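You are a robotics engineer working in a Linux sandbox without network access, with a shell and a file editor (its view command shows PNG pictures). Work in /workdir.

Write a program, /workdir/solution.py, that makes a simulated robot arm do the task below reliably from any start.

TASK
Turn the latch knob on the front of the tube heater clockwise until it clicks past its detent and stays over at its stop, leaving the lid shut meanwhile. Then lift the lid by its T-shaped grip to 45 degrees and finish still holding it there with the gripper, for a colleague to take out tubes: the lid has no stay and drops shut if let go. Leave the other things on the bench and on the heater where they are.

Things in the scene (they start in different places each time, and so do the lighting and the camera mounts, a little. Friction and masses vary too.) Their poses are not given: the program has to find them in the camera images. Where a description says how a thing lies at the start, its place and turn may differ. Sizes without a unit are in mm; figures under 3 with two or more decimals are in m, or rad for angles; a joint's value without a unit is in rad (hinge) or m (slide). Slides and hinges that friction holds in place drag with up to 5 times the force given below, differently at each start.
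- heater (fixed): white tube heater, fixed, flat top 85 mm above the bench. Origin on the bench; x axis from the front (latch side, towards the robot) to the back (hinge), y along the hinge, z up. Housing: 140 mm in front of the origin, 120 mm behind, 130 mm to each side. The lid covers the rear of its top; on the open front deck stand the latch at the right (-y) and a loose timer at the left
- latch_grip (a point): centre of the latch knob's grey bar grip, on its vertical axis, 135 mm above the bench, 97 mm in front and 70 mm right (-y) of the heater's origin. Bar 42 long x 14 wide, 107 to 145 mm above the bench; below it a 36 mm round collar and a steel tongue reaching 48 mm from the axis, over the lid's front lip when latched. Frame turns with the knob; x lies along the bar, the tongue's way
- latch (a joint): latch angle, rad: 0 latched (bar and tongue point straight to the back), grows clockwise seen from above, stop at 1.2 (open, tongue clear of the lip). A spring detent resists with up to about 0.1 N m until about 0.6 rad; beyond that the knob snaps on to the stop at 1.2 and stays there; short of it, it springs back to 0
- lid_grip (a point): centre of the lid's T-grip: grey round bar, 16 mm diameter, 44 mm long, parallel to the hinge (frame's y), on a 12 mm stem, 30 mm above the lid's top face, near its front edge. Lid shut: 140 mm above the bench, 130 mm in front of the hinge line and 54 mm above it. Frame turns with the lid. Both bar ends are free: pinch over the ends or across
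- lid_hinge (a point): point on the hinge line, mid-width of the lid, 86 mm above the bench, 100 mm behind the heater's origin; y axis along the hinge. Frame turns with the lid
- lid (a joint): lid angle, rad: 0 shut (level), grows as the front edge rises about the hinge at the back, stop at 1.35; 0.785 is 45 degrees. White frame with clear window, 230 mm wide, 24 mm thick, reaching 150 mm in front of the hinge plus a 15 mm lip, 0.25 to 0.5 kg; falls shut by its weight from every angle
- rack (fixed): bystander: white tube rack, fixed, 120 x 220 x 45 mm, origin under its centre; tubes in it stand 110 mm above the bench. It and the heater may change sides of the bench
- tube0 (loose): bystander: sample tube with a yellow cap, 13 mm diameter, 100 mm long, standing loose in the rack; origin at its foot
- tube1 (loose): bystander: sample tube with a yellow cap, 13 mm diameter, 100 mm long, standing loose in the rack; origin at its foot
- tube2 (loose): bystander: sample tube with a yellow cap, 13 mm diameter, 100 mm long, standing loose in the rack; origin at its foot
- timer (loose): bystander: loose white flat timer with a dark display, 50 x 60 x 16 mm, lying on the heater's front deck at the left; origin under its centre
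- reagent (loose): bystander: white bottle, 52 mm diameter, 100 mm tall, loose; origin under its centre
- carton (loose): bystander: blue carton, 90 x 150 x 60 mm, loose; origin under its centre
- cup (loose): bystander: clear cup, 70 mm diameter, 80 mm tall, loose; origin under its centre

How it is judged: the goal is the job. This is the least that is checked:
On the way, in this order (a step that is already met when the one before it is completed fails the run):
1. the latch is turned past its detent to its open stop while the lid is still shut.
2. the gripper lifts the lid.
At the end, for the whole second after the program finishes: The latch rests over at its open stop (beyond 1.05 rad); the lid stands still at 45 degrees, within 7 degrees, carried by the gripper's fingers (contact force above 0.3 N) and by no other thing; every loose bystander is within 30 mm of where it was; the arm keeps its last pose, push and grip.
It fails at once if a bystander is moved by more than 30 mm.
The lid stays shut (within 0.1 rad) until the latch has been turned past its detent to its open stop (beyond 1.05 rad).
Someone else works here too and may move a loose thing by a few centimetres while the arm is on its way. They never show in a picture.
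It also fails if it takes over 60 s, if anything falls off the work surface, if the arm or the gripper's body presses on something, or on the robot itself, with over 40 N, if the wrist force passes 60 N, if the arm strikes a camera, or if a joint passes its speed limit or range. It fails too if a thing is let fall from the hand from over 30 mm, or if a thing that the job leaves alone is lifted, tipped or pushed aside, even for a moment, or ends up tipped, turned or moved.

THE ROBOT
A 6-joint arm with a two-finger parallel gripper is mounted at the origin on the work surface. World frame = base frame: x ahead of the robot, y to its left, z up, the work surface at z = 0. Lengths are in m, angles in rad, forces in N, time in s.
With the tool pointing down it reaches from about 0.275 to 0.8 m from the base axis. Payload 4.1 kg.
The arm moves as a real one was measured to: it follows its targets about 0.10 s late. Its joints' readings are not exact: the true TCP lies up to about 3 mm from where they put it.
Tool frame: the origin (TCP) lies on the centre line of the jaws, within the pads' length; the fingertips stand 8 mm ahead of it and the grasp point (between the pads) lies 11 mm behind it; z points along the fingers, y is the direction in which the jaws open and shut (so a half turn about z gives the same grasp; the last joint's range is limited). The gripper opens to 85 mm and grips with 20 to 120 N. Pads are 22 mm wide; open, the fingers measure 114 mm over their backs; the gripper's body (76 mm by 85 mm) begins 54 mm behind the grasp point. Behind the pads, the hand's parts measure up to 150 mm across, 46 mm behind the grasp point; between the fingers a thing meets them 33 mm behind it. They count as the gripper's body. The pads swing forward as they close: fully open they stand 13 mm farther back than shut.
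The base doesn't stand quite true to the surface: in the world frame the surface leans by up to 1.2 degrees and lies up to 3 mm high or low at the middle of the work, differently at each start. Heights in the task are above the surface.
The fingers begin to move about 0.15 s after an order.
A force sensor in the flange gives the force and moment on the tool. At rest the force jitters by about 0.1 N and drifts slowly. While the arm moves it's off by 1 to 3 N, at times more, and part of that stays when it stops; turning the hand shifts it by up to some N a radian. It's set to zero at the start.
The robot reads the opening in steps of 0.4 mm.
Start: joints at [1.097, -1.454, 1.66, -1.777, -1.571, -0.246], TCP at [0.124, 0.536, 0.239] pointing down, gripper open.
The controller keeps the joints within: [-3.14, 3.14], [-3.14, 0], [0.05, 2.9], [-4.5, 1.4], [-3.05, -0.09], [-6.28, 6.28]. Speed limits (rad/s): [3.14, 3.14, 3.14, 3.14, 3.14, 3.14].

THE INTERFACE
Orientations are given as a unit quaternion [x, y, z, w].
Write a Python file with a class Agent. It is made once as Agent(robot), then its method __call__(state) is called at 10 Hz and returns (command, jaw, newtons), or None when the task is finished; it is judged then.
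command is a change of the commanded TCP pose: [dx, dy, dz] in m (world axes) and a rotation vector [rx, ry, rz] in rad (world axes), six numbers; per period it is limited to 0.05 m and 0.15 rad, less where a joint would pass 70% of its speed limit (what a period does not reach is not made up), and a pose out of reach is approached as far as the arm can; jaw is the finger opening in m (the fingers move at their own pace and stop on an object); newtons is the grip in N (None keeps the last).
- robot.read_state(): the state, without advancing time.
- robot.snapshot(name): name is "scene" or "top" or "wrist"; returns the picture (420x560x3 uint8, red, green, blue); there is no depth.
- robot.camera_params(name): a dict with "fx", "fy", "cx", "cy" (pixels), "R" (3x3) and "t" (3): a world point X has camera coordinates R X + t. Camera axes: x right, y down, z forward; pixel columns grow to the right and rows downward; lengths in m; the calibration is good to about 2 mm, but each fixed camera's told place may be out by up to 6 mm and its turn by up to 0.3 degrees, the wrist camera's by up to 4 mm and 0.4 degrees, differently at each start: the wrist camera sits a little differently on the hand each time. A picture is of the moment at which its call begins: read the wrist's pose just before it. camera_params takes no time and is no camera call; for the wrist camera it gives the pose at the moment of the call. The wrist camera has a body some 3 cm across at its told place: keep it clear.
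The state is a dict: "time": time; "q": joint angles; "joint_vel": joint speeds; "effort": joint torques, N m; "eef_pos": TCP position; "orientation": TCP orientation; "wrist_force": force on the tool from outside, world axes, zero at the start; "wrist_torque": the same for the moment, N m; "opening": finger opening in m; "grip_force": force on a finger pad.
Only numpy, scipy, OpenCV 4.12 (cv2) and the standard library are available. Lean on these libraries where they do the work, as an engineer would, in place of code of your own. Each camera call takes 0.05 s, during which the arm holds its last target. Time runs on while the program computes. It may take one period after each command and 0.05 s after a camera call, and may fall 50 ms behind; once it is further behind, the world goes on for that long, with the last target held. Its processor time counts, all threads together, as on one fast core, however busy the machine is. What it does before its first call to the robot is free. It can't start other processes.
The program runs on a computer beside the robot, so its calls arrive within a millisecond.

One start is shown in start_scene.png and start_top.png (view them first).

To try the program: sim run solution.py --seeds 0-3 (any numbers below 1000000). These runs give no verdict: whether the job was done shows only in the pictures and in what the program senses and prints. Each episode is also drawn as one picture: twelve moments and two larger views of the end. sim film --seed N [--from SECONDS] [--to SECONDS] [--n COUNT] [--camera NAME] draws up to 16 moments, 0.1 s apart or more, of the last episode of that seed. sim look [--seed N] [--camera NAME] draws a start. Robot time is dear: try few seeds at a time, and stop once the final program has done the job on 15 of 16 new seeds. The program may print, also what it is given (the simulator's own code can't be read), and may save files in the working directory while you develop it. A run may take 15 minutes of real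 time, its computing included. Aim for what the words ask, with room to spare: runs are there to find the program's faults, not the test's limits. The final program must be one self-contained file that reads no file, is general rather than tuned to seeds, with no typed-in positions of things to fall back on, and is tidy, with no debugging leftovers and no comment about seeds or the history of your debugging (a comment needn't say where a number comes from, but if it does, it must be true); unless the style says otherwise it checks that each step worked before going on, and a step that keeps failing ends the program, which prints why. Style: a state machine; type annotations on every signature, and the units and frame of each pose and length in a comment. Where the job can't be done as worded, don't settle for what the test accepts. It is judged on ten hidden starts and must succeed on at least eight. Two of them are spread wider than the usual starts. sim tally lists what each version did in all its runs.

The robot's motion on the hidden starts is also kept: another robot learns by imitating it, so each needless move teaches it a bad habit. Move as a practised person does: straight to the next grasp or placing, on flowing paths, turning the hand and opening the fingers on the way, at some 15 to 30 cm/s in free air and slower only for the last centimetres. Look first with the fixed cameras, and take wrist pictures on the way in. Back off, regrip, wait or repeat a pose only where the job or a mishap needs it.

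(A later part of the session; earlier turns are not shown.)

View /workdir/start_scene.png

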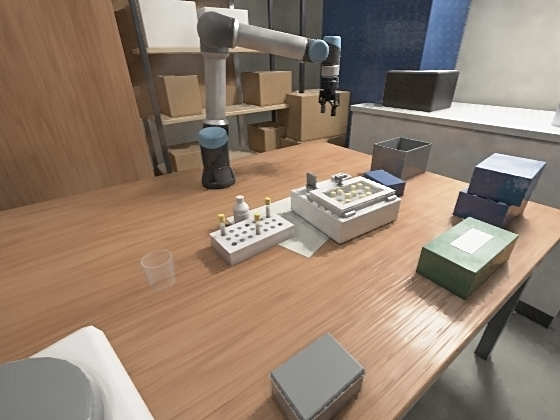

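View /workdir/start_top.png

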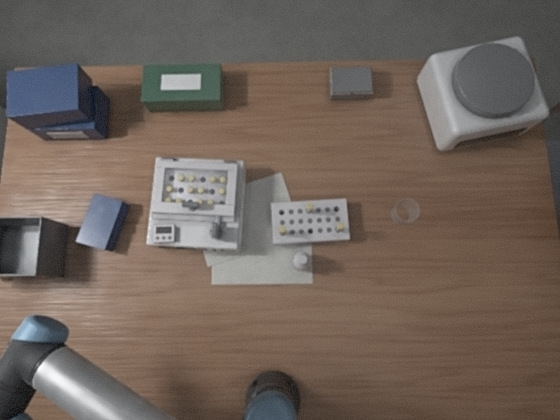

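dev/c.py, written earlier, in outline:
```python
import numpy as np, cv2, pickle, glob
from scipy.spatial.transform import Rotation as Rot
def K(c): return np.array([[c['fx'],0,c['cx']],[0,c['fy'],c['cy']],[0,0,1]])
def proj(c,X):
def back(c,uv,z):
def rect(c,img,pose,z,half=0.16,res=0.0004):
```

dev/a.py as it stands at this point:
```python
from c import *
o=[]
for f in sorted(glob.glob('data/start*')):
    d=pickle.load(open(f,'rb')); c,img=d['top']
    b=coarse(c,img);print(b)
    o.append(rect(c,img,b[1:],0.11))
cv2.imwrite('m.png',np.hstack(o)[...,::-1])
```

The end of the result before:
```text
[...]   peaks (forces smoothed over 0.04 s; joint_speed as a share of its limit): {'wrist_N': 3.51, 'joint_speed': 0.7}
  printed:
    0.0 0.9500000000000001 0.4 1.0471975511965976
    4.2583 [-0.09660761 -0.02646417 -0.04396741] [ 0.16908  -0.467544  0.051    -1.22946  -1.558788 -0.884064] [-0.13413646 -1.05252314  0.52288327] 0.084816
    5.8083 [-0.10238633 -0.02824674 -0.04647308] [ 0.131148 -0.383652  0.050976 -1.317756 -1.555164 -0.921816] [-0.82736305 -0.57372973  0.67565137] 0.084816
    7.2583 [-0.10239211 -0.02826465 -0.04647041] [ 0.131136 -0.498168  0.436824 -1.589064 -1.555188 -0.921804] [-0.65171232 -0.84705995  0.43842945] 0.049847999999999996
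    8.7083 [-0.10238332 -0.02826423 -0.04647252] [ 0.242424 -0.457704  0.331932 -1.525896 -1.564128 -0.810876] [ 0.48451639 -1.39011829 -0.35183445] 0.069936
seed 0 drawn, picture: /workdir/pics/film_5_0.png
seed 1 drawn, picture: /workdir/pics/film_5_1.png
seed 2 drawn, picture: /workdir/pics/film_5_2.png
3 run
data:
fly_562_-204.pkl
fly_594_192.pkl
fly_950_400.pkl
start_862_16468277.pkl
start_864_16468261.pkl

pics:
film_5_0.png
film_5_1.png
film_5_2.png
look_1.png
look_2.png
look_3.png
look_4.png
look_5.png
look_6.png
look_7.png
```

```bash
cd /workdir; cat > dev/a.py <<'E'
from c import *
rows=[]
for f in ['data/fly_594_192.pkl','data/fly_562_-204.pkl']:
    L=pickle.load(open(f,'rb')); W=[l[3] for l in L if l[0]=='wrist']; print(len(W))
    W=[W[i] for i in [4,5,7,10,11,12]]
    rows+= [np.hstack(W[:3]),np.hstack(W[3:])]
cv2.imwrite('m.png',np.vstack(rows)[...,::-1])
L=pickle.load(open('data/fly_950_400.pkl','rb'))
cv2.imwrite('m2.png',cv2.resize(np.hstack([L[0][3],L[1][3]]),None,fx=1.6,fy=1.6)[...,::-1])
E
python3 dev/a.py
```

View /workdir/m.png

View /workdir/m2.png

```text
13
13
```

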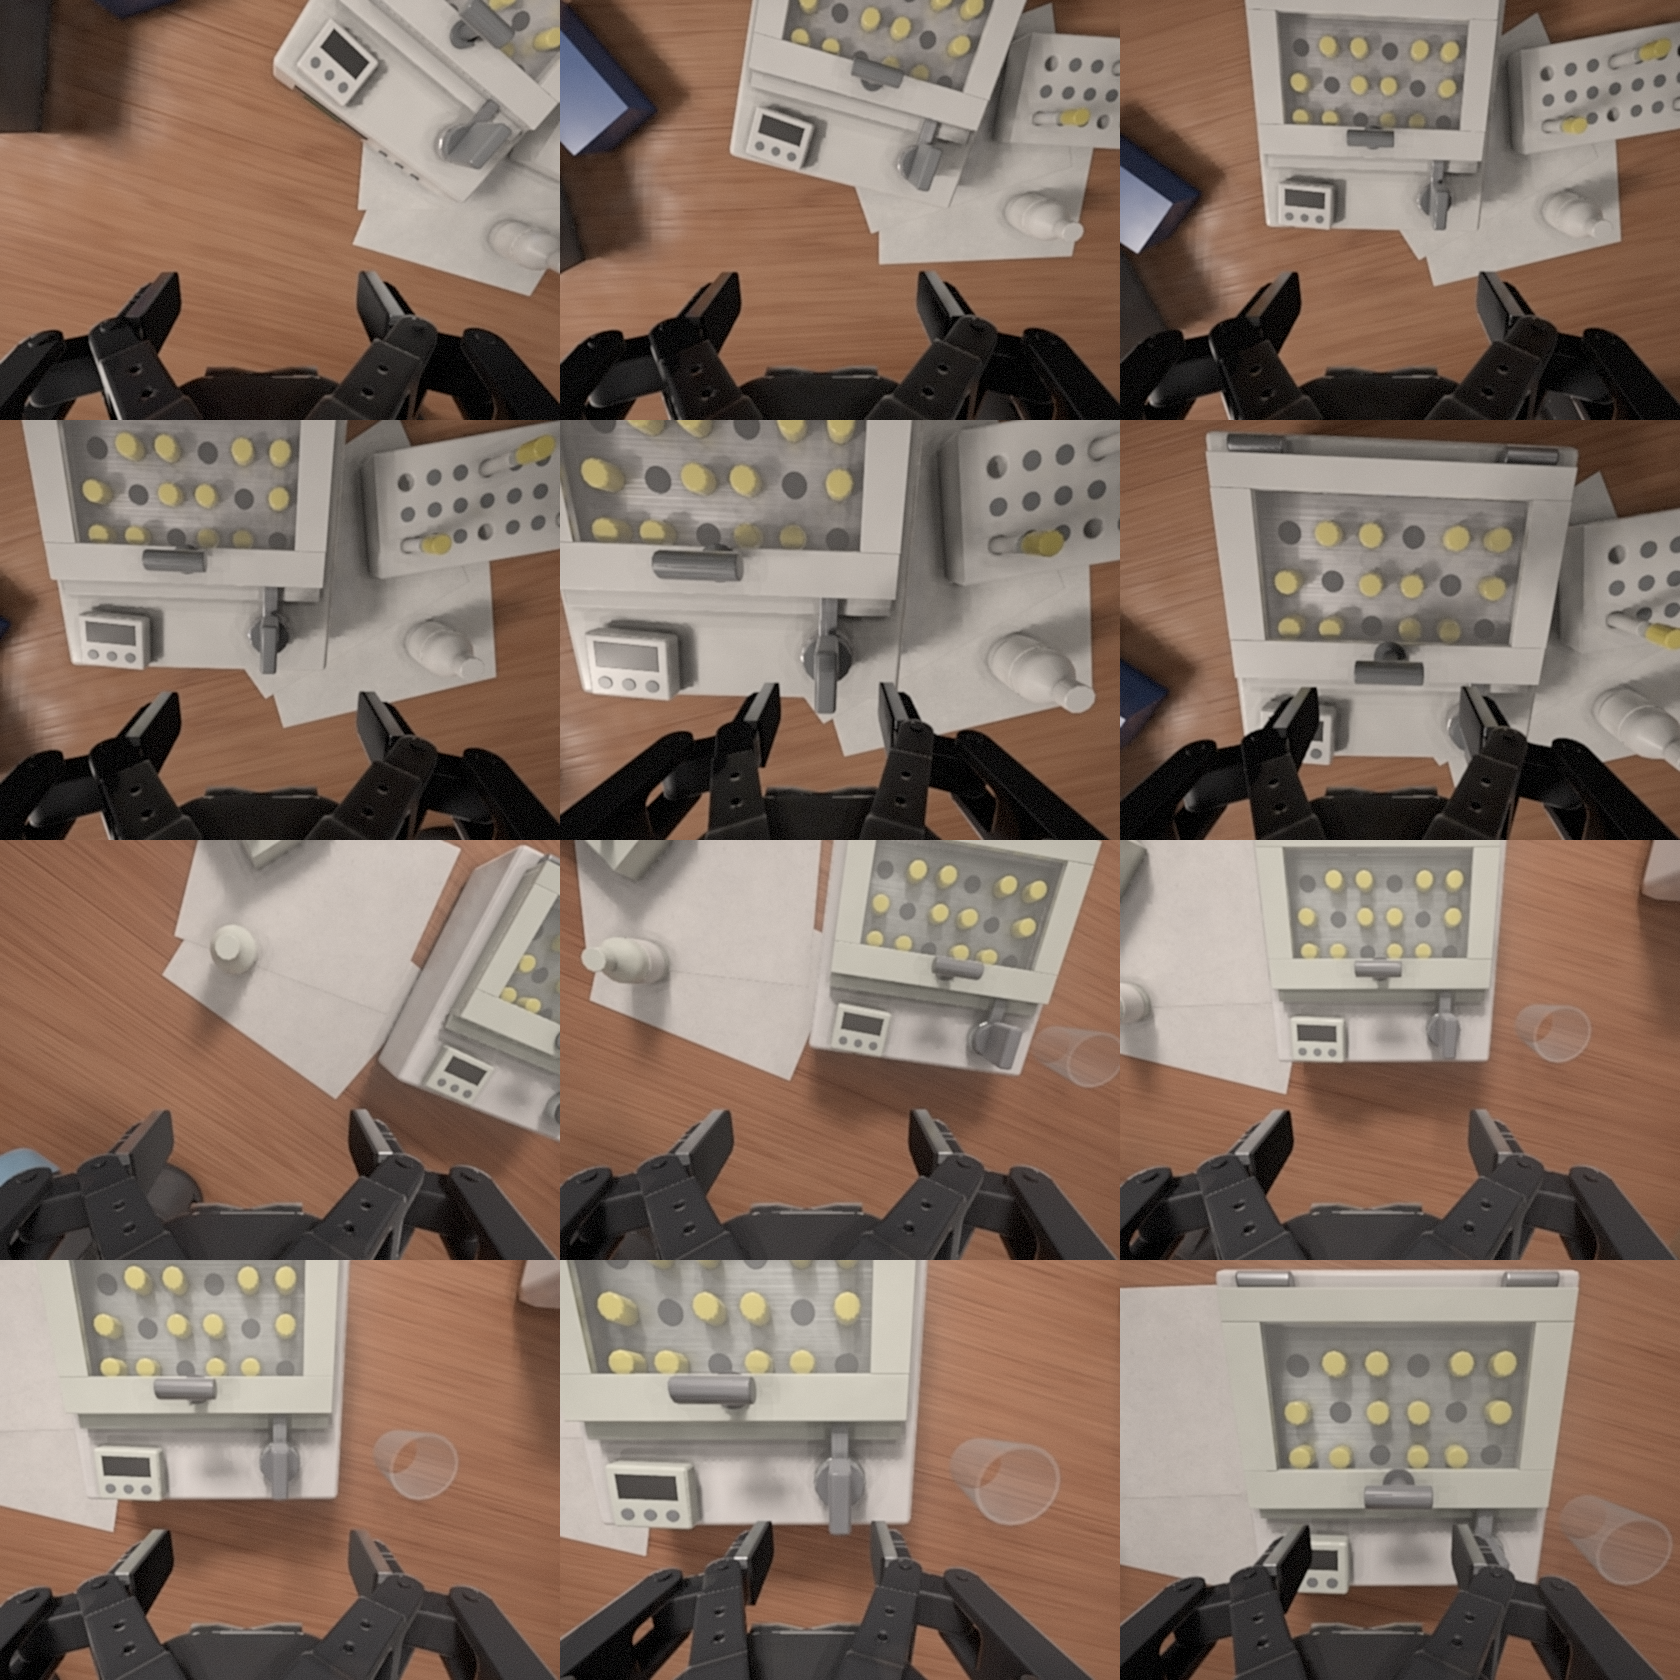

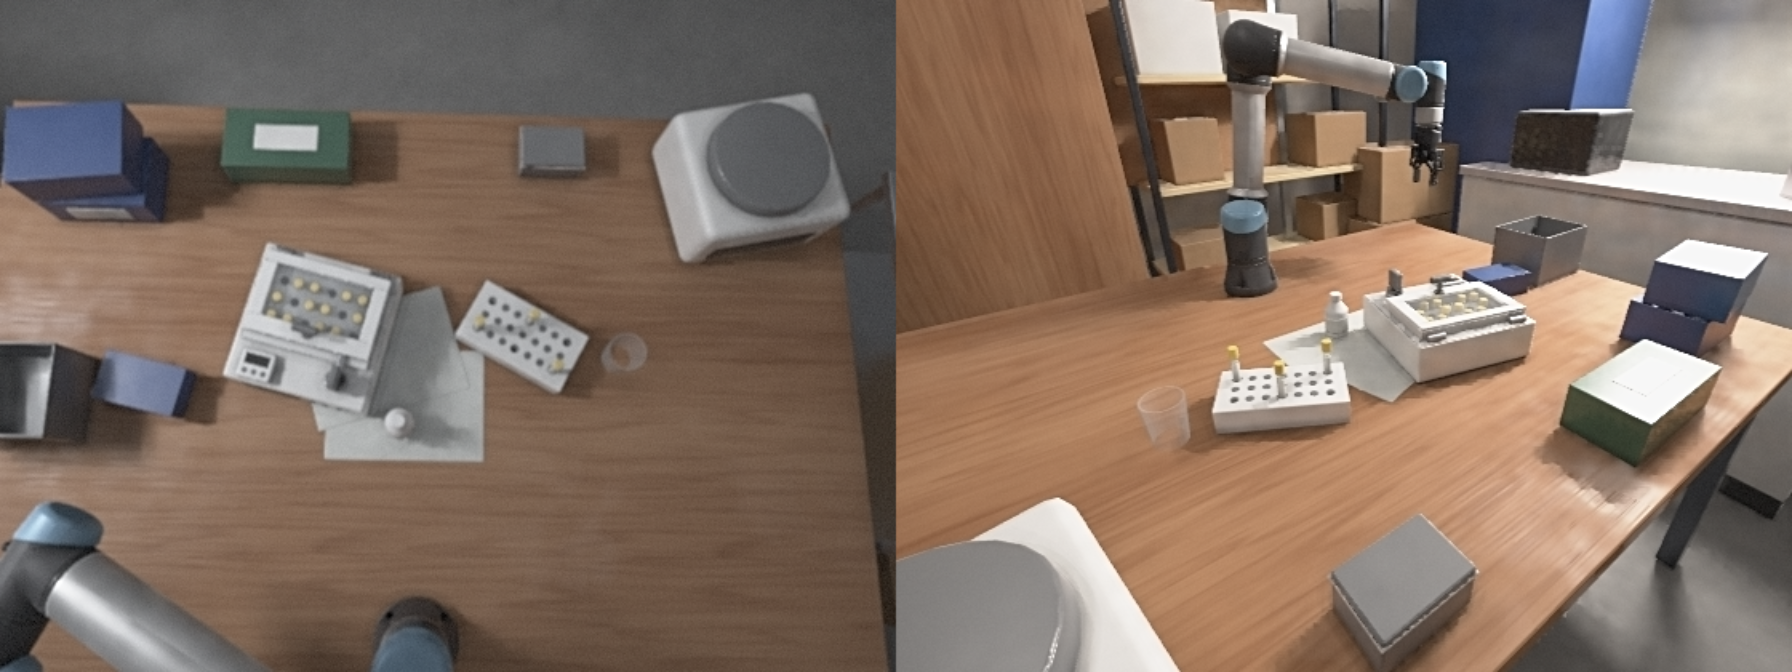

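```bash
cd /workdir; cat > dev/a.py <<'E'
from c import *
rows=[];r2=[]
for f in ['data/fly_594_192.pkl','data/fly_562_-204.pkl','data/fly_950_400.pkl']:
    L=pickle.load(open(f,'rb')); W=[l for l in L if l[0]=='wrist']; P=[l for l in L if l[0]=='pose'][0][1:]
    n,st,c,im=W[0]; im=cv2.resize(im[250:370,100:440],None,fx=5,fy=5,interpolation=cv2.INTER_CUBIC)
    R=Rot.from_quat(st['orientation'])
    for s in (1,-1):
        X=[(x,s*0.0428,z) for x,z in [(0.011,-0.0425),(0.011,-0.005),(-0.011,-0.005),(-0.011,-0.0425)]]
        uv=(proj(c,R.apply(X)+st['eef_pos'])-[100,250]+.5)*5
        cv2.polylines(im,[uv.astype(np.int32)],True,(0,255,0))
    r2.append(im)
    if '950' not in f: rows.append(np.hstack([rect(W[i][2],W[i][3],P,0.11,0.15,0.0004) for i in (10,12)]))
cv2.imwrite('m.png',np.vstack(rows)[...,::-1])
cv2.imwrite('m2.png',np.vstack(r2)[...,::-1])
E
python3 dev/a.py
```

View /workdir/m.png

View /workdir/m2.png

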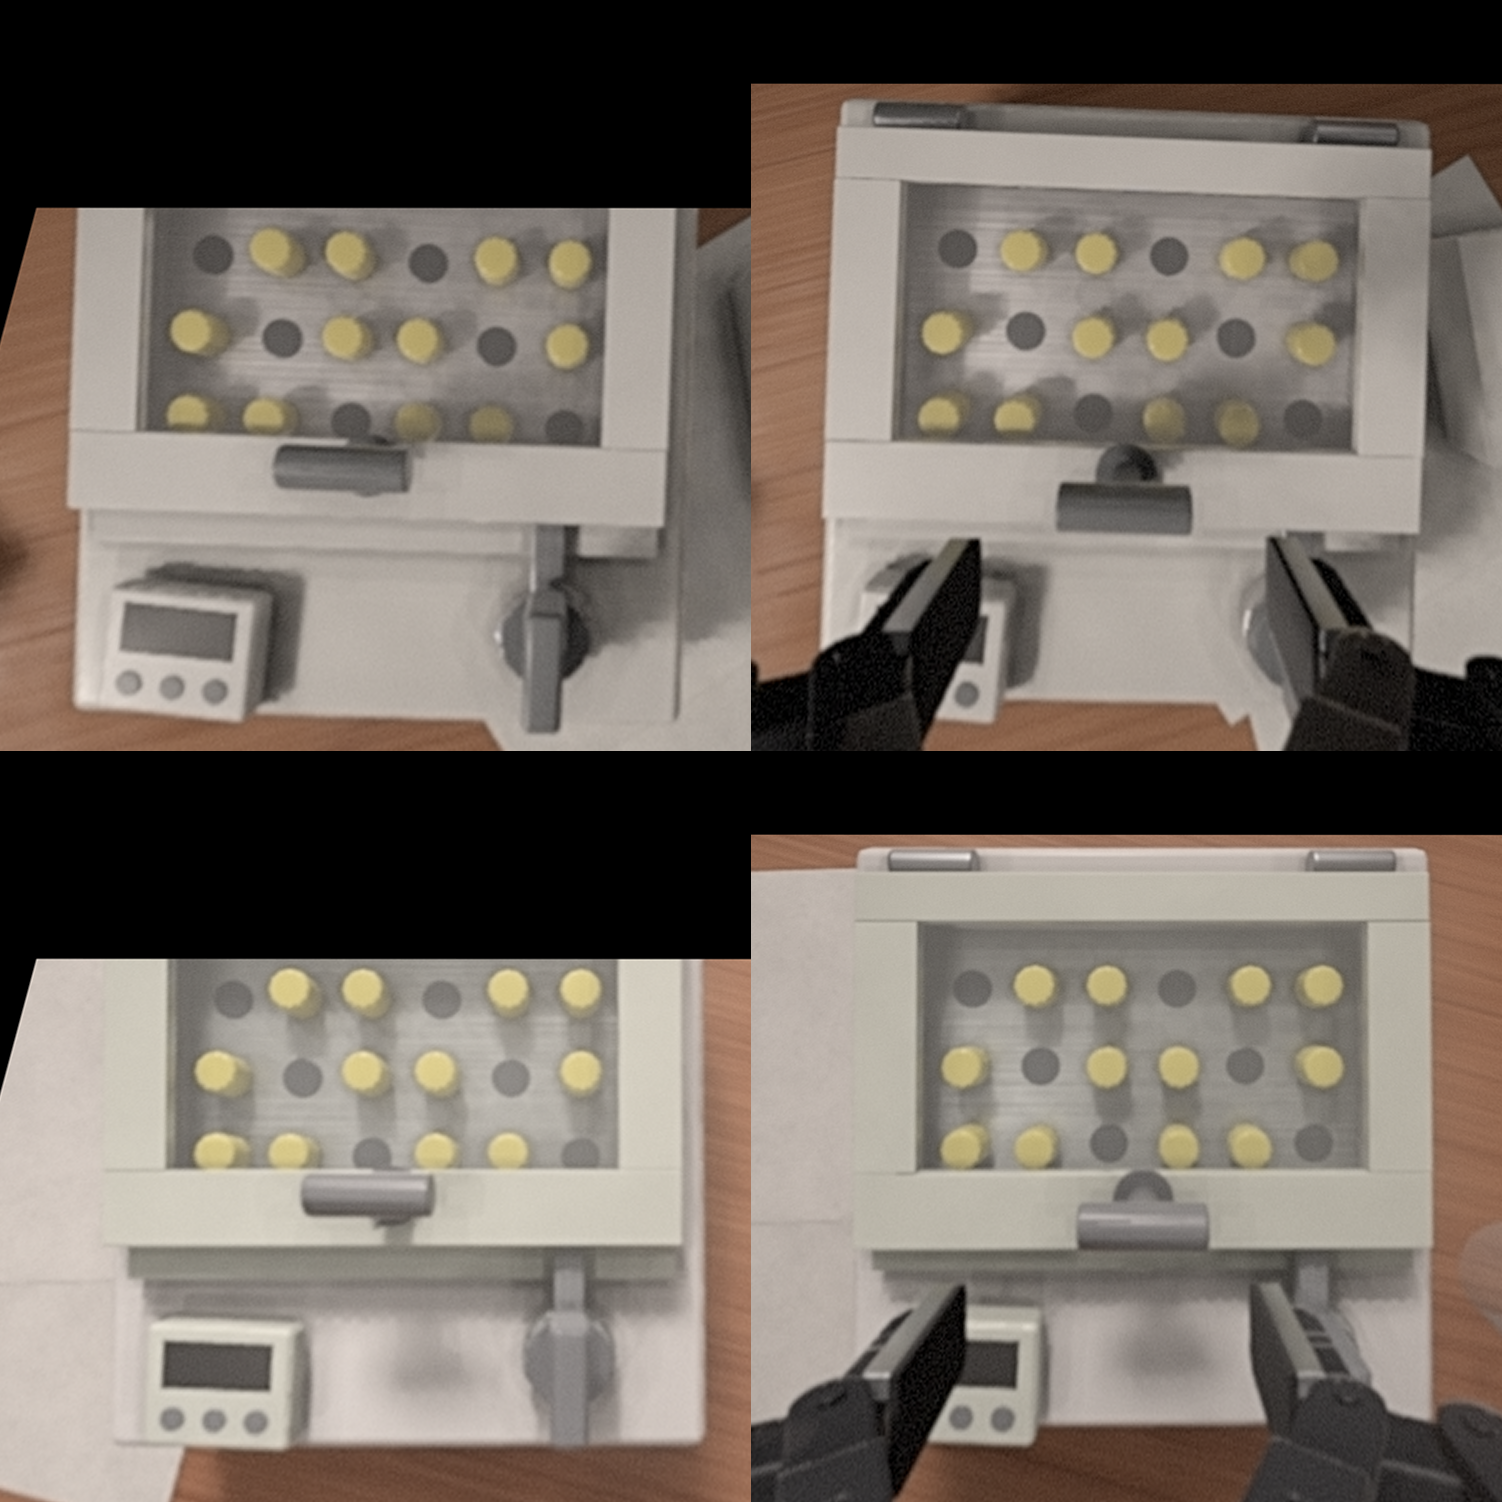

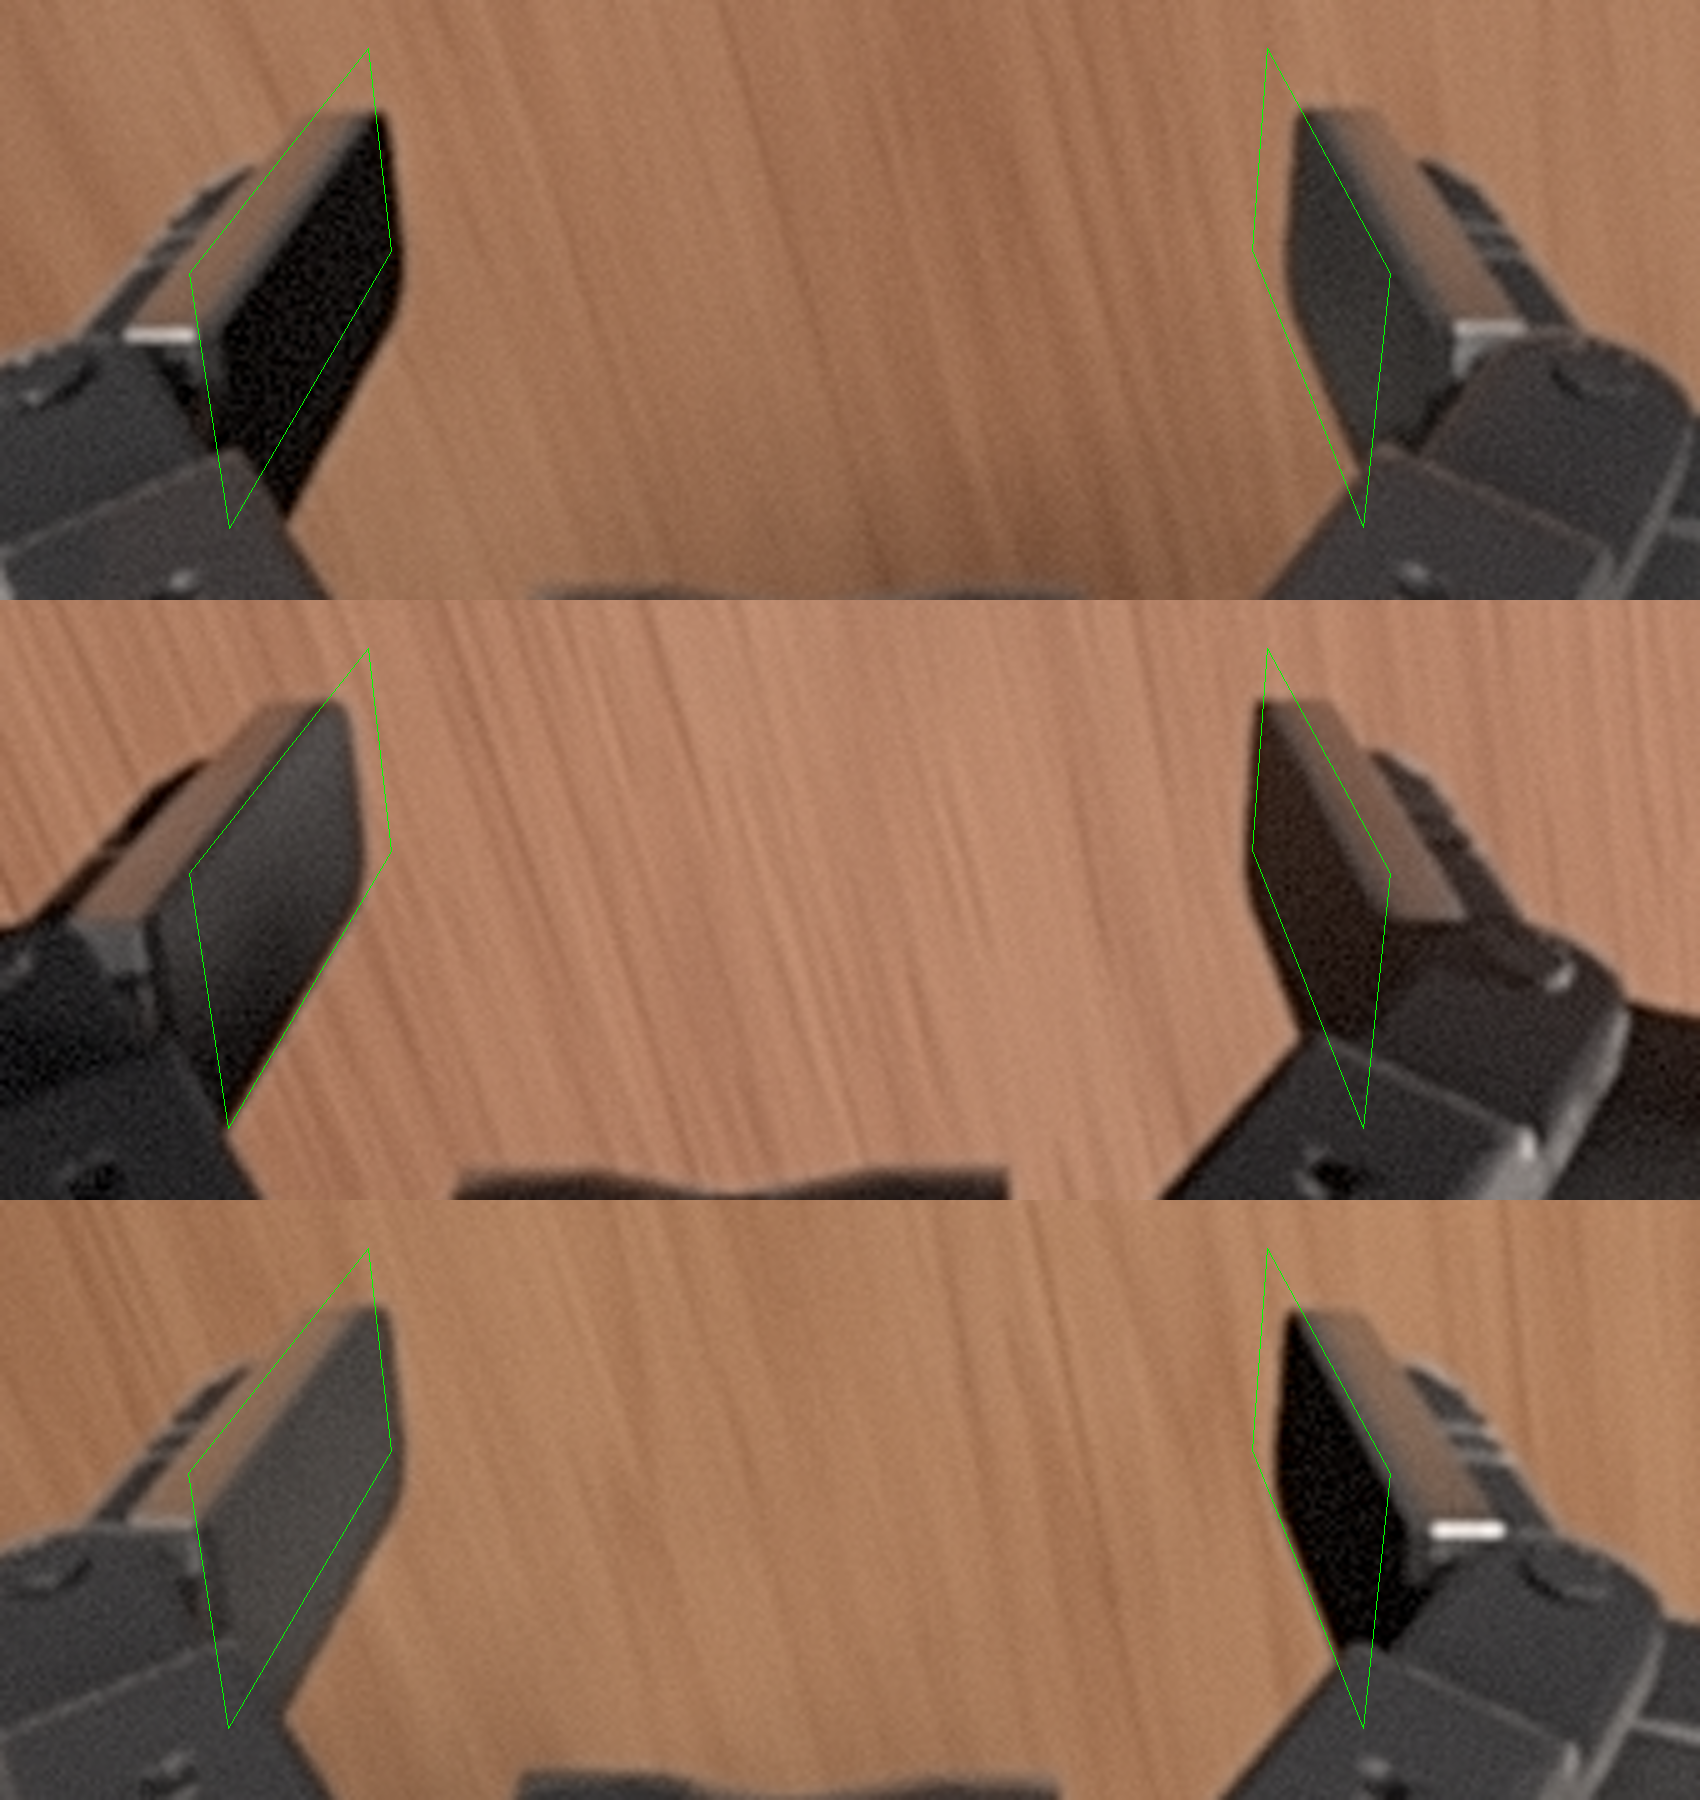

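```bash
cd /workdir; mkdir -p tops; for s in $(seq 100 139); do f=$(sim look --seed $s --camera top | sed 's/picture: //'); mv $f tops/$s.png; done; for i in 2 3 4 5 6 7; do cp pics/look_$i.png tops/$i.png; done
cat > dev/vision.py <<'E'
"""Turn the tube heater's latch open, then lift its lid to 45 degrees and hold it there.

Lengths are in m, angles in rad, forces in N, times in s.  Frames:
  world   the robot's base: x ahead, y left, z up
  heater  origin on the bench under the heater: x to the hinge, y along it, z up
  tool    origin at the TCP: z along the fingers, y along the jaws' travel, x to the camera
"""
from __future__ import annotations

from dataclasses import dataclass
from enum import Enum, auto
from typing import Any, Callable

import cv2
import numpy as np
from numpy.typing import ArrayLike, NDArray
from scipy.interpolate import BSpline
from scipy.optimize import least_squares
from scipy.spatial.transform import Rotation

Array = NDArray[np.floating]
State = dict[str, Any]
Command = tuple[Array, float, float]  # pose change (m, rad, world), opening (m), grip (N)

# The heater (m, heater frame, lid shut).
LATCH = np.array([-0.097, -0.070, 0.135])  # centre of the latch bar, on its axis
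LATCH_HALF = np.array([0.021, 0.007])      # half length and half width of the latch bar
LATCH_TOP = 0.145
GRIP = np.array([-0.030, 0.0, 0.140])      # centre of the lid's T-grip
GRIP_RADIUS, GRIP_HALF = 0.008, 0.022
HINGE = np.array([0.100, 0.0, 0.086])
LID_TOP = 0.110
WINDOW_FRONT, WINDOW_BACK, WINDOW_HALF = -0.020, 0.080, 0.090

# The hand (m, tool frame).
PAD_HALF = 0.011       # half width of a pad
OPEN_TIP = -0.005      # z of the fingertips, fully open
GRASP_DEPTH = 0.011    # the grasp point lies this far behind the TCP


@dataclass(frozen=True)
class Pose:
    """A frame within a parent frame: origin (m) and rotation."""

    pos: Array
    rot: Rotation

    def __call__(self, points: ArrayLike) -> Array:
        """Points (m) of this frame, in the parent frame."""
        return np.asarray(points) @ self.rot.as_matrix().T + self.pos

    def __mul__(self, child: Pose) -> Pose:
        return Pose(self(child.pos), self.rot * child.rot)

    def inv(self) -> Pose:
        return Pose(-self.rot.inv().apply(self.pos), self.rot.inv())

    def moved(self, change: Array) -> Pose:
        """This pose after a shift (m) and a turn (rotation vector, rad), parent axes."""
        return Pose(self.pos + change[:3], Rotation.from_rotvec(change[3:]) * self.rot)

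    def change_to(self, other: Pose) -> Array:
        """The shift (m) and turn (rad), parent axes, that lead to the other pose."""
        return np.r_[other.pos - self.pos, (other.rot * self.rot.inv()).as_rotvec()]


# ---------------------------------------------------------------- vision

@dataclass(frozen=True)
class View:
    """A picture with the camera that took it."""

    rgb: NDArray[np.uint8]
    matrix: Array  # intrinsics, pixels
    camera: Pose   # world frame

    def project(self, points: Array) -> Array:
        """Pixels of points (m, world)."""
        rays = (points - self.camera.pos) @ self.camera.rot.as_matrix() @ self.matrix.T
        return rays[..., :2] / rays[..., 2:]


@dataclass(frozen=True)
class Outline:
    """Points on a body's edges, and for each a point a little to the edge's bright side and
    one a little farther along the edge (m, the body's frame)."""

    points: Array
    bright: Array
    along: Array


def outline(edges: list[tuple[ArrayLike, ArrayLike, ArrayLike, int]]) -> Outline:
    """Sample straight edges, each (start, end, direction to the bright side, sample count)."""
    points, bright, along = [], [], []
    for start, end, side, count in edges:
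        samples = np.linspace(start, end, count)
        points.append(samples)
        bright.append(samples + 0.001 * np.asarray(side))
        along.append(samples + 0.01 * np.subtract(end, start))
    return Outline(np.vstack(points), np.vstack(bright), np.vstack(along))


def lid_outline(eye: Array) -> Outline:
    """The shut lid's window and T-grip as seen from the eye (m, heater frame)."""
    front, back, half, z, inset = WINDOW_FRONT, WINDOW_BACK, WINDOW_HALF, LID_TOP, 0.005
    edges = [((back, inset - half, z), (back, half - inset, z), (1, 0, 0), 24)]
    sight = (eye - GRIP) * (1, 0, 1)
    across = np.cross((0, 1, 0), sight / np.linalg.norm(sight))
    length = np.array([0, 0.8 * GRIP_HALF, 0])
    for s in (1, -1):
        flank = GRIP + s * GRIP_RADIUS * across
        edges += [
            ((front + inset, s * half, z), (back - inset, s * half, z), (0, s, 0), 20),
            ((front, s * 0.025, z), (front, s * (half - inset), z), (-1, 0, 0), 14),
            (flank - length, flank + length, s * across, 6),
        ]
    return outline(edges)


def pad_outline(opening: float) -> Outline:
    """The tip and the far side of both pads' faces, hand fully open (m, tool frame)."""
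    edges = []
    for s in (1, -1):
        y = s * opening / 2
        edges += [
            ((0.006, y, OPEN_TIP), (-0.007, y, OPEN_TIP), (0, -s, 0), 12),
            ((-PAD_HALF, y, OPEN_TIP - 0.007), (-PAD_HALF, y, OPEN_TIP - 0.027), (0, -s, 0), 12),
        ]
    return outline(edges)


def edge_normals(view: View, pose: Pose, model: Outline) -> tuple[Array, Array]:
    """Pixels of the outline of a body at the pose (world), and unit normals to the bright side."""
    pixels = view.project(pose(model.points))
    normals = (view.project(pose(model.along)) - pixels)[:, ::-1] * (1, -1)
    normals /= np.linalg.norm(normals, axis=1, keepdims=True)
    side = np.sum(normals * (view.project(pose(model.bright)) - pixels), axis=1, keepdims=True)
    return pixels, normals * np.sign(side)


def log_brightness(view: View) -> Array:
    grey = cv2.cvtColor(view.rgb, cv2.COLOR_RGB2GRAY).astype(np.float32)
    return np.log(cv2.GaussianBlur(grey, (0, 0), 0.7) + 30)


def contrast(image: Array, pixels: Array, normals: Array) -> Array:
    """Rise of the image over two pixels along the normals; zero outside the picture.
    The pixels are indexed [edge point, trial, uv]."""
    ahead, behind = (
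        cv2.remap(image, (pixels + s * normals[:, None]).astype(np.float32), None,
                  cv2.INTER_LINEAR, borderValue=np.nan) for s in (1, -1))
    return np.nan_to_num(ahead - behind)


def fit_outline(view: View, guess: Pose, model: Outline, spread: Array,
                reach: int) -> tuple[Pose, float]:
    """Fit a body's pose (world) to the picture's edges, up to `reach` pixels from the guess.

    `spread` is the guess's uncertainty (m and rad, world axes).  Also returns the share of the
    outline in view that lies on an edge."""
    image = log_brightness(view)
    pixels, normals = edge_normals(view, guess, model)
    shifts = np.mgrid[-reach:reach + 1, -reach:reach + 1].reshape(2, -1).T
    score = np.clip(contrast(image, pixels[:, None] + shifts, normals), -0.15, 0.15).sum(axis=0)
    pixels = pixels + shifts[score.argmax()]

    change = np.zeros(6)  # in units of the spread
    for band in (4.0, 2.5, 1.5):
        steps = np.arange(-band, band + 0.1, 0.25)
        trials = pixels[:, None] + steps[:, None] * normals[:, None]
        rise = cv2.blur(contrast(image, trials, normals), (3, 1))
        best = rise.argmax(axis=1)
        edge = trials[np.arange(len(best)), best]
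        found = (rise.max(axis=1) > 0.04) & (best > 0) & (best < len(steps) - 1)

        def misfit(x: Array) -> Array:
            gap = view.project(guess.moved(x * spread)(model.points[found])) - edge[found]
            return np.r_[np.sum(gap * normals[found], axis=1), 0.5 * x]

        change = least_squares(misfit, change, loss="soft_l1", f_scale=0.5, max_nfev=8).x
        pixels, normals = edge_normals(view, guess.moved(change * spread), model)

    in_view = np.all((pixels > 2) & (pixels < np.subtract(image.shape[::-1], 3)), axis=1)
    on_edge = found & (np.abs(np.sum((pixels - edge) * normals, axis=1)) < 1.0)
    return guess.moved(change * spread), on_edge.sum() / max(in_view.sum(), len(pixels) / 2)


def fit_heater(view: View, guess: Pose, spread: Array, reach: int) -> tuple[Pose, float]:
    """Refine the heater's pose (world) from a picture of its shut lid."""
    return fit_outline(view, guess, lid_outline(guess.inv()(view.camera.pos)), spread, reach)


def heater_candidates(view: View, count: int) -> list[Pose]:
    """The likeliest heater poses (world) in the top picture: a white lid round a darker window."""
    cell, radius = 0.006, 28  # of the plan view at lid height: m, and cells of the template
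    xs, ys = np.arange(0.1, 1.05, cell), np.arange(-0.75, 0.75, cell)  # m, world
    ground = np.stack(np.meshgrid(xs, ys, LID_TOP, indexing="ij"), axis=-1)[:, :, 0]
    plan = cv2.remap(cv2.GaussianBlur(view.rgb, (0, 0), 0.8),
                     view.project(ground).astype(np.float32), None, cv2.INTER_LINEAR)
    light = plan.min(axis=2).astype(np.float32)
    white = ((light > 0.8 * plan.max(axis=2))
             & (light > 0.55 * np.percentile(light, 98))).astype(np.float32)

    u, v = np.mgrid[-radius:radius + 1, -radius:radius + 1] * cell
    yaws = np.radians(np.arange(-70, 71, 5))
    scores = []
    for yaw in yaws:
        x, y = u * np.cos(yaw) + v * np.sin(yaw), v * np.cos(yaw) - u * np.sin(yaw)  # m, heater
        body = (x > -0.13) & (x < 0.097) & (abs(y) < 0.112) & ~((x < -0.065) & (y > 0.02))
        shade = np.ones(x.shape, np.float32)
        shade[(x > WINDOW_FRONT) & (x < WINDOW_BACK) & (abs(y) < WINDOW_HALF)] = 0.4
        shade[(abs(x - LATCH[0] - 0.012) < 0.03) & (abs(y - LATCH[1]) < 0.014)] = 0.2
        frame = (body & (shade == 1)).astype(np.float32)
        likeness = cv2.matchTemplate(light, shade, cv2.TM_CCOEFF_NORMED, mask=body.astype(np.float32))
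        whiteness = cv2.matchTemplate(white, frame / frame.sum(), cv2.TM_CCORR)
        scores.append(np.where(np.isfinite(likeness), likeness, 0) * whiteness ** 2)

    scores, poses = np.array(scores), []
    for _ in range(count):
        k, i, j = np.unravel_index(scores.argmax(), scores.shape)
        poses.append(Pose(np.array([xs[i + radius], ys[j + radius], 0.0]),
                          Rotation.from_euler("z", yaws[k])))
        scores[:, max(i - 8, 0):i + 9, max(j - 8, 0):j + 9] = -1
    return poses
E
cat > dev/t1.py <<'E'
from vision import *
import c as C, glob,pickle,time
cv2.setNumThreads(1)
def mk(c,im): return View(im,C.K(c),Pose(-c['R'].T@c['t'],Rotation.from_matrix(c['R'].T)))
c0=pickle.load(open('data/fly_594_192.pkl','rb'))[0][2]
if __name__=='__main__':
  o=[]
  for f in sorted(glob.glob('tops/*')):
    im=cv2.imread(f)[...,::-1].copy(); v=mk(c0,im); t=time.process_time()
    cs=heater_candidates(v,3); t1=time.process_time()
    r=[fit_heater(v,p,np.array([.01,.01,.01,.005,.005,.06]),3) for p in cs]
    p=r[0][0]
    print(f,np.round([x[1] for x in r],2),p.pos.round(3),p.rot.as_euler('xyz',degrees=True).round(1),round(t1-t,3),round(time.process_time()-t1,3))
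    o.append(C.rect(c0,im,(p.pos[0],p.pos[1],p.rot.as_rotvec()[2]),0.11+p.pos[2],0.17,0.0017))
  o+=[o[0]*0]*(48-len(o))
  cv2.imwrite('m.png',np.vstack([np.hstack(o[i:i+8]) for i in range(0,48,8)])[...,::-1])
E
OMP_NUM_THREADS=1 python3 dev/t1.py
```

View /workdir/m.png

```text
tops/100.png [0.92 0.19 0.2 ] [ 0.612  0.222 -0.015] [  0.2   0.2 -14.8] 0.152 0.03
tops/101.png [0.91 0.38 0.32] [ 0.586 -0.208  0.004] [ 0.  -0.3  2. ] 0.144 0.03
tops/102.png [0.9  0.22 0.19] [ 0.557  0.219 -0.032] [ 0.   0.2 -6. ] 0.145 0.027
tops/103.png [0.19 0.93 0.63] [ 0.509  0.02  -0.029] [ -0.    0.  -59.7] 0.14 0.031
tops/104.png [0.88 0.26 0.21] [0.62  0.218 0.012] [  0.1  -0.  -13.5] 0.141 0.031
tops/105.png [0.89 0.25 0.22] [0.614 0.214 0.002] [ 0.1  0.2 -2.2] 0.15 0.033
tops/106.png [0.94 0.24 0.19] [ 0.635 -0.246 -0.029] [ 0.1 -0.1 -0.1] 0.144 0.028
tops/107.png [0.95 0.23 0.22] [ 0.615  0.211 -0.028] [0.2 1.1 7.9] 0.143 0.028
tops/108.png [0.23 0.91 0.37] [ 0.47   0.067 -0.056] [-0.   0.1  6.3] 0.143 0.028
tops/109.png [0.91 0.17 0.33] [ 0.605 -0.229 -0.026] [ 0.3 -1.2 -7.7] 0.143 0.029
tops/110.png [0.91 0.23 0.3 ] [ 0.562 -0.212 -0.022] [ 0.1 -0.1 -0.3] 0.143 0.028
tops/111.png [0.9  0.37 0.24] [ 0.551  0.182 -0.018] [0.1 0.1 5.7] 0.145 0.029
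tops/112.png [0.94 0.17 0.2 ] [ 0.576  0.224 -0.012] [  0.2   0.3 -17.4] 0.151 0.028
tops/113.png [0.94 0.16 0.23] [ 0.568  0.154 -0.028] [-0.   0.2 -1. ] 0.144 0.028
tops/114.png [0.91 0.28 0.24] [ 0.608 -0.217  0.003] [ 0.1 -1.4  5.6] 0.145 0.028
tops/115.png [0.91 0.38 0.21] [ 0.57  -0.244  0.002] [ 0.1 -0.2 11.6] 0.145 0.031
tops/116.png [0.15 0.25 0.23] [ 0.461  0.031 -0.01 ] [ 0.   0.  71.2] 0.15 0.029
tops/117.png [0.87 0.38 0.16] [ 0.603  0.168 -0.013] [ 0.2  0.7 -5.2] 0.152 0.031
tops/118.png [0.94 0.24 0.31] [ 0.612 -0.267 -0.009] [ 0.1 -0.4 -8.6] 0.154 0.03
tops/119.png [0.94 0.18 0.28] [ 0.63   0.197 -0.004] [ -0.    0.  -12.1] 0.156 0.03
tops/120.png [0.14 0.91 0.4 ] [ 0.482  0.033 -0.005] [  0.    0.  -35.8] 0.152 0.028
tops/121.png [0.88 0.3  0.23] [ 0.577  0.194 -0.019] [0.1 0.3 4.2] 0.153 0.031
tops/122.png [0.89 0.53 0.22] [ 0.628  0.17  -0.025] [-0.1 -0.  -9.1] 0.154 0.03
tops/123.png [0.95 0.4  0.22] [ 0.569 -0.192 -0.039] [  0.1  -0.3 -11.4] 0.154 0.033
tops/124.png [0.95 0.36 0.13] [ 0.6   -0.204 -0.004] [ 0.  -0.6  8.7] 0.147 0.031
tops/125.png [0.88 0.27 0.22] [ 0.627  0.19  -0.002] [ -0.   -0.1 -10. ] 0.152 0.032
tops/126.png [0.94 0.21 0.22] [ 0.569  0.227 -0.022] [ 0.   0.1 16.8] 0.148 0.029
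tops/127.png [0.2  0.36 0.26] [ 0.421  0.05  -0.036] [-0.   0.  66.5] 0.147 0.031
tops/128.png [0.96 0.47 0.38] [ 0.58  -0.206 -0.026] [ 0.2 -1.2 -3.5] 0.151 0.034
tops/129.png [0.93 0.4  0.36] [ 0.602 -0.219 -0.021] [ 0.1 -0.1 14.4] 0.153 0.031
tops/130.png [0.89 0.35 0.28] [ 0.596 -0.21  -0.047] [ 0.   0.2 -4.1] 0.153 0.032
tops/131.png [0.89 0.31 0.2 ] [ 0.623  0.19  -0.019] [ -0.1  -0.1 -12.9] 0.15 0.032
tops/132.png [0.93 0.43 0.45] [ 0.605 -0.217 -0.022] [ 0.1  0.  15. ] 0.156 0.029
tops/133.png [0.94 0.2  0.32] [ 0.637  0.169 -0.035] [ 0.1  2.5 -5.4] 0.151 0.035
tops/134.png [0.94 0.27 0.44] [ 0.575 -0.188 -0.021] [ 0.3 -0.3  9.7] 0.155 0.036
tops/135.png [0.24 0.46 0.19] [ 0.858 -0.549 -0.013] [ -0.   -0.  -58.5] 0.145 0.028
tops/136.png [0.94 0.25 0.24] [0.572 0.173 0.009] [ 0.1 -0.1 -4.5] 0.147 0.029
tops/137.png [0.18 0.28 0.15] [0.465 0.048 0.004] [-0.   0.  21.7] 0.155 0.028
tops/138.png [0.93 0.26 0.18] [ 0.596  0.231 -0.022] [ 0.1  0.2 15.6] 0.151 0.03
tops/139.png [0.92 0.2  0.14] [ 0.59   0.203 -0.019] [  0.4   0.2 -16.6] 0.153 0.029
tops/2.png [0.88 0.14 0.36] [ 0.569 -0.244 -0.023] [ 0.2 -0.9  1.3] 0.153 0.029
tops/3.png [0.88 0.31 0.31] [ 0.643  0.18  -0.034] [  0.1   0.4 -20.5] 0.153 0.03
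tops/4.png [0.94 0.29 0.23] [ 0.561 -0.22  -0.03 ] [ 0.2 -0.6 -7.5] 0.152 0.03
tops/5.png [0.93 0.11 0.2 ] [ 0.584  0.197 -0.009] [ 0.2  0.3 -5.3] 0.15 0.03
tops/6.png [0.94 0.21 0.37] [ 0.552 -0.214 -0.022] [  0.    0.2 -16.3] 0.146 0.032
tops/7.png [0.43 0.93 0.13] [0.463 0.074 0.03 ] [-0.  -0.1  6.7] 0.149 0.029
```

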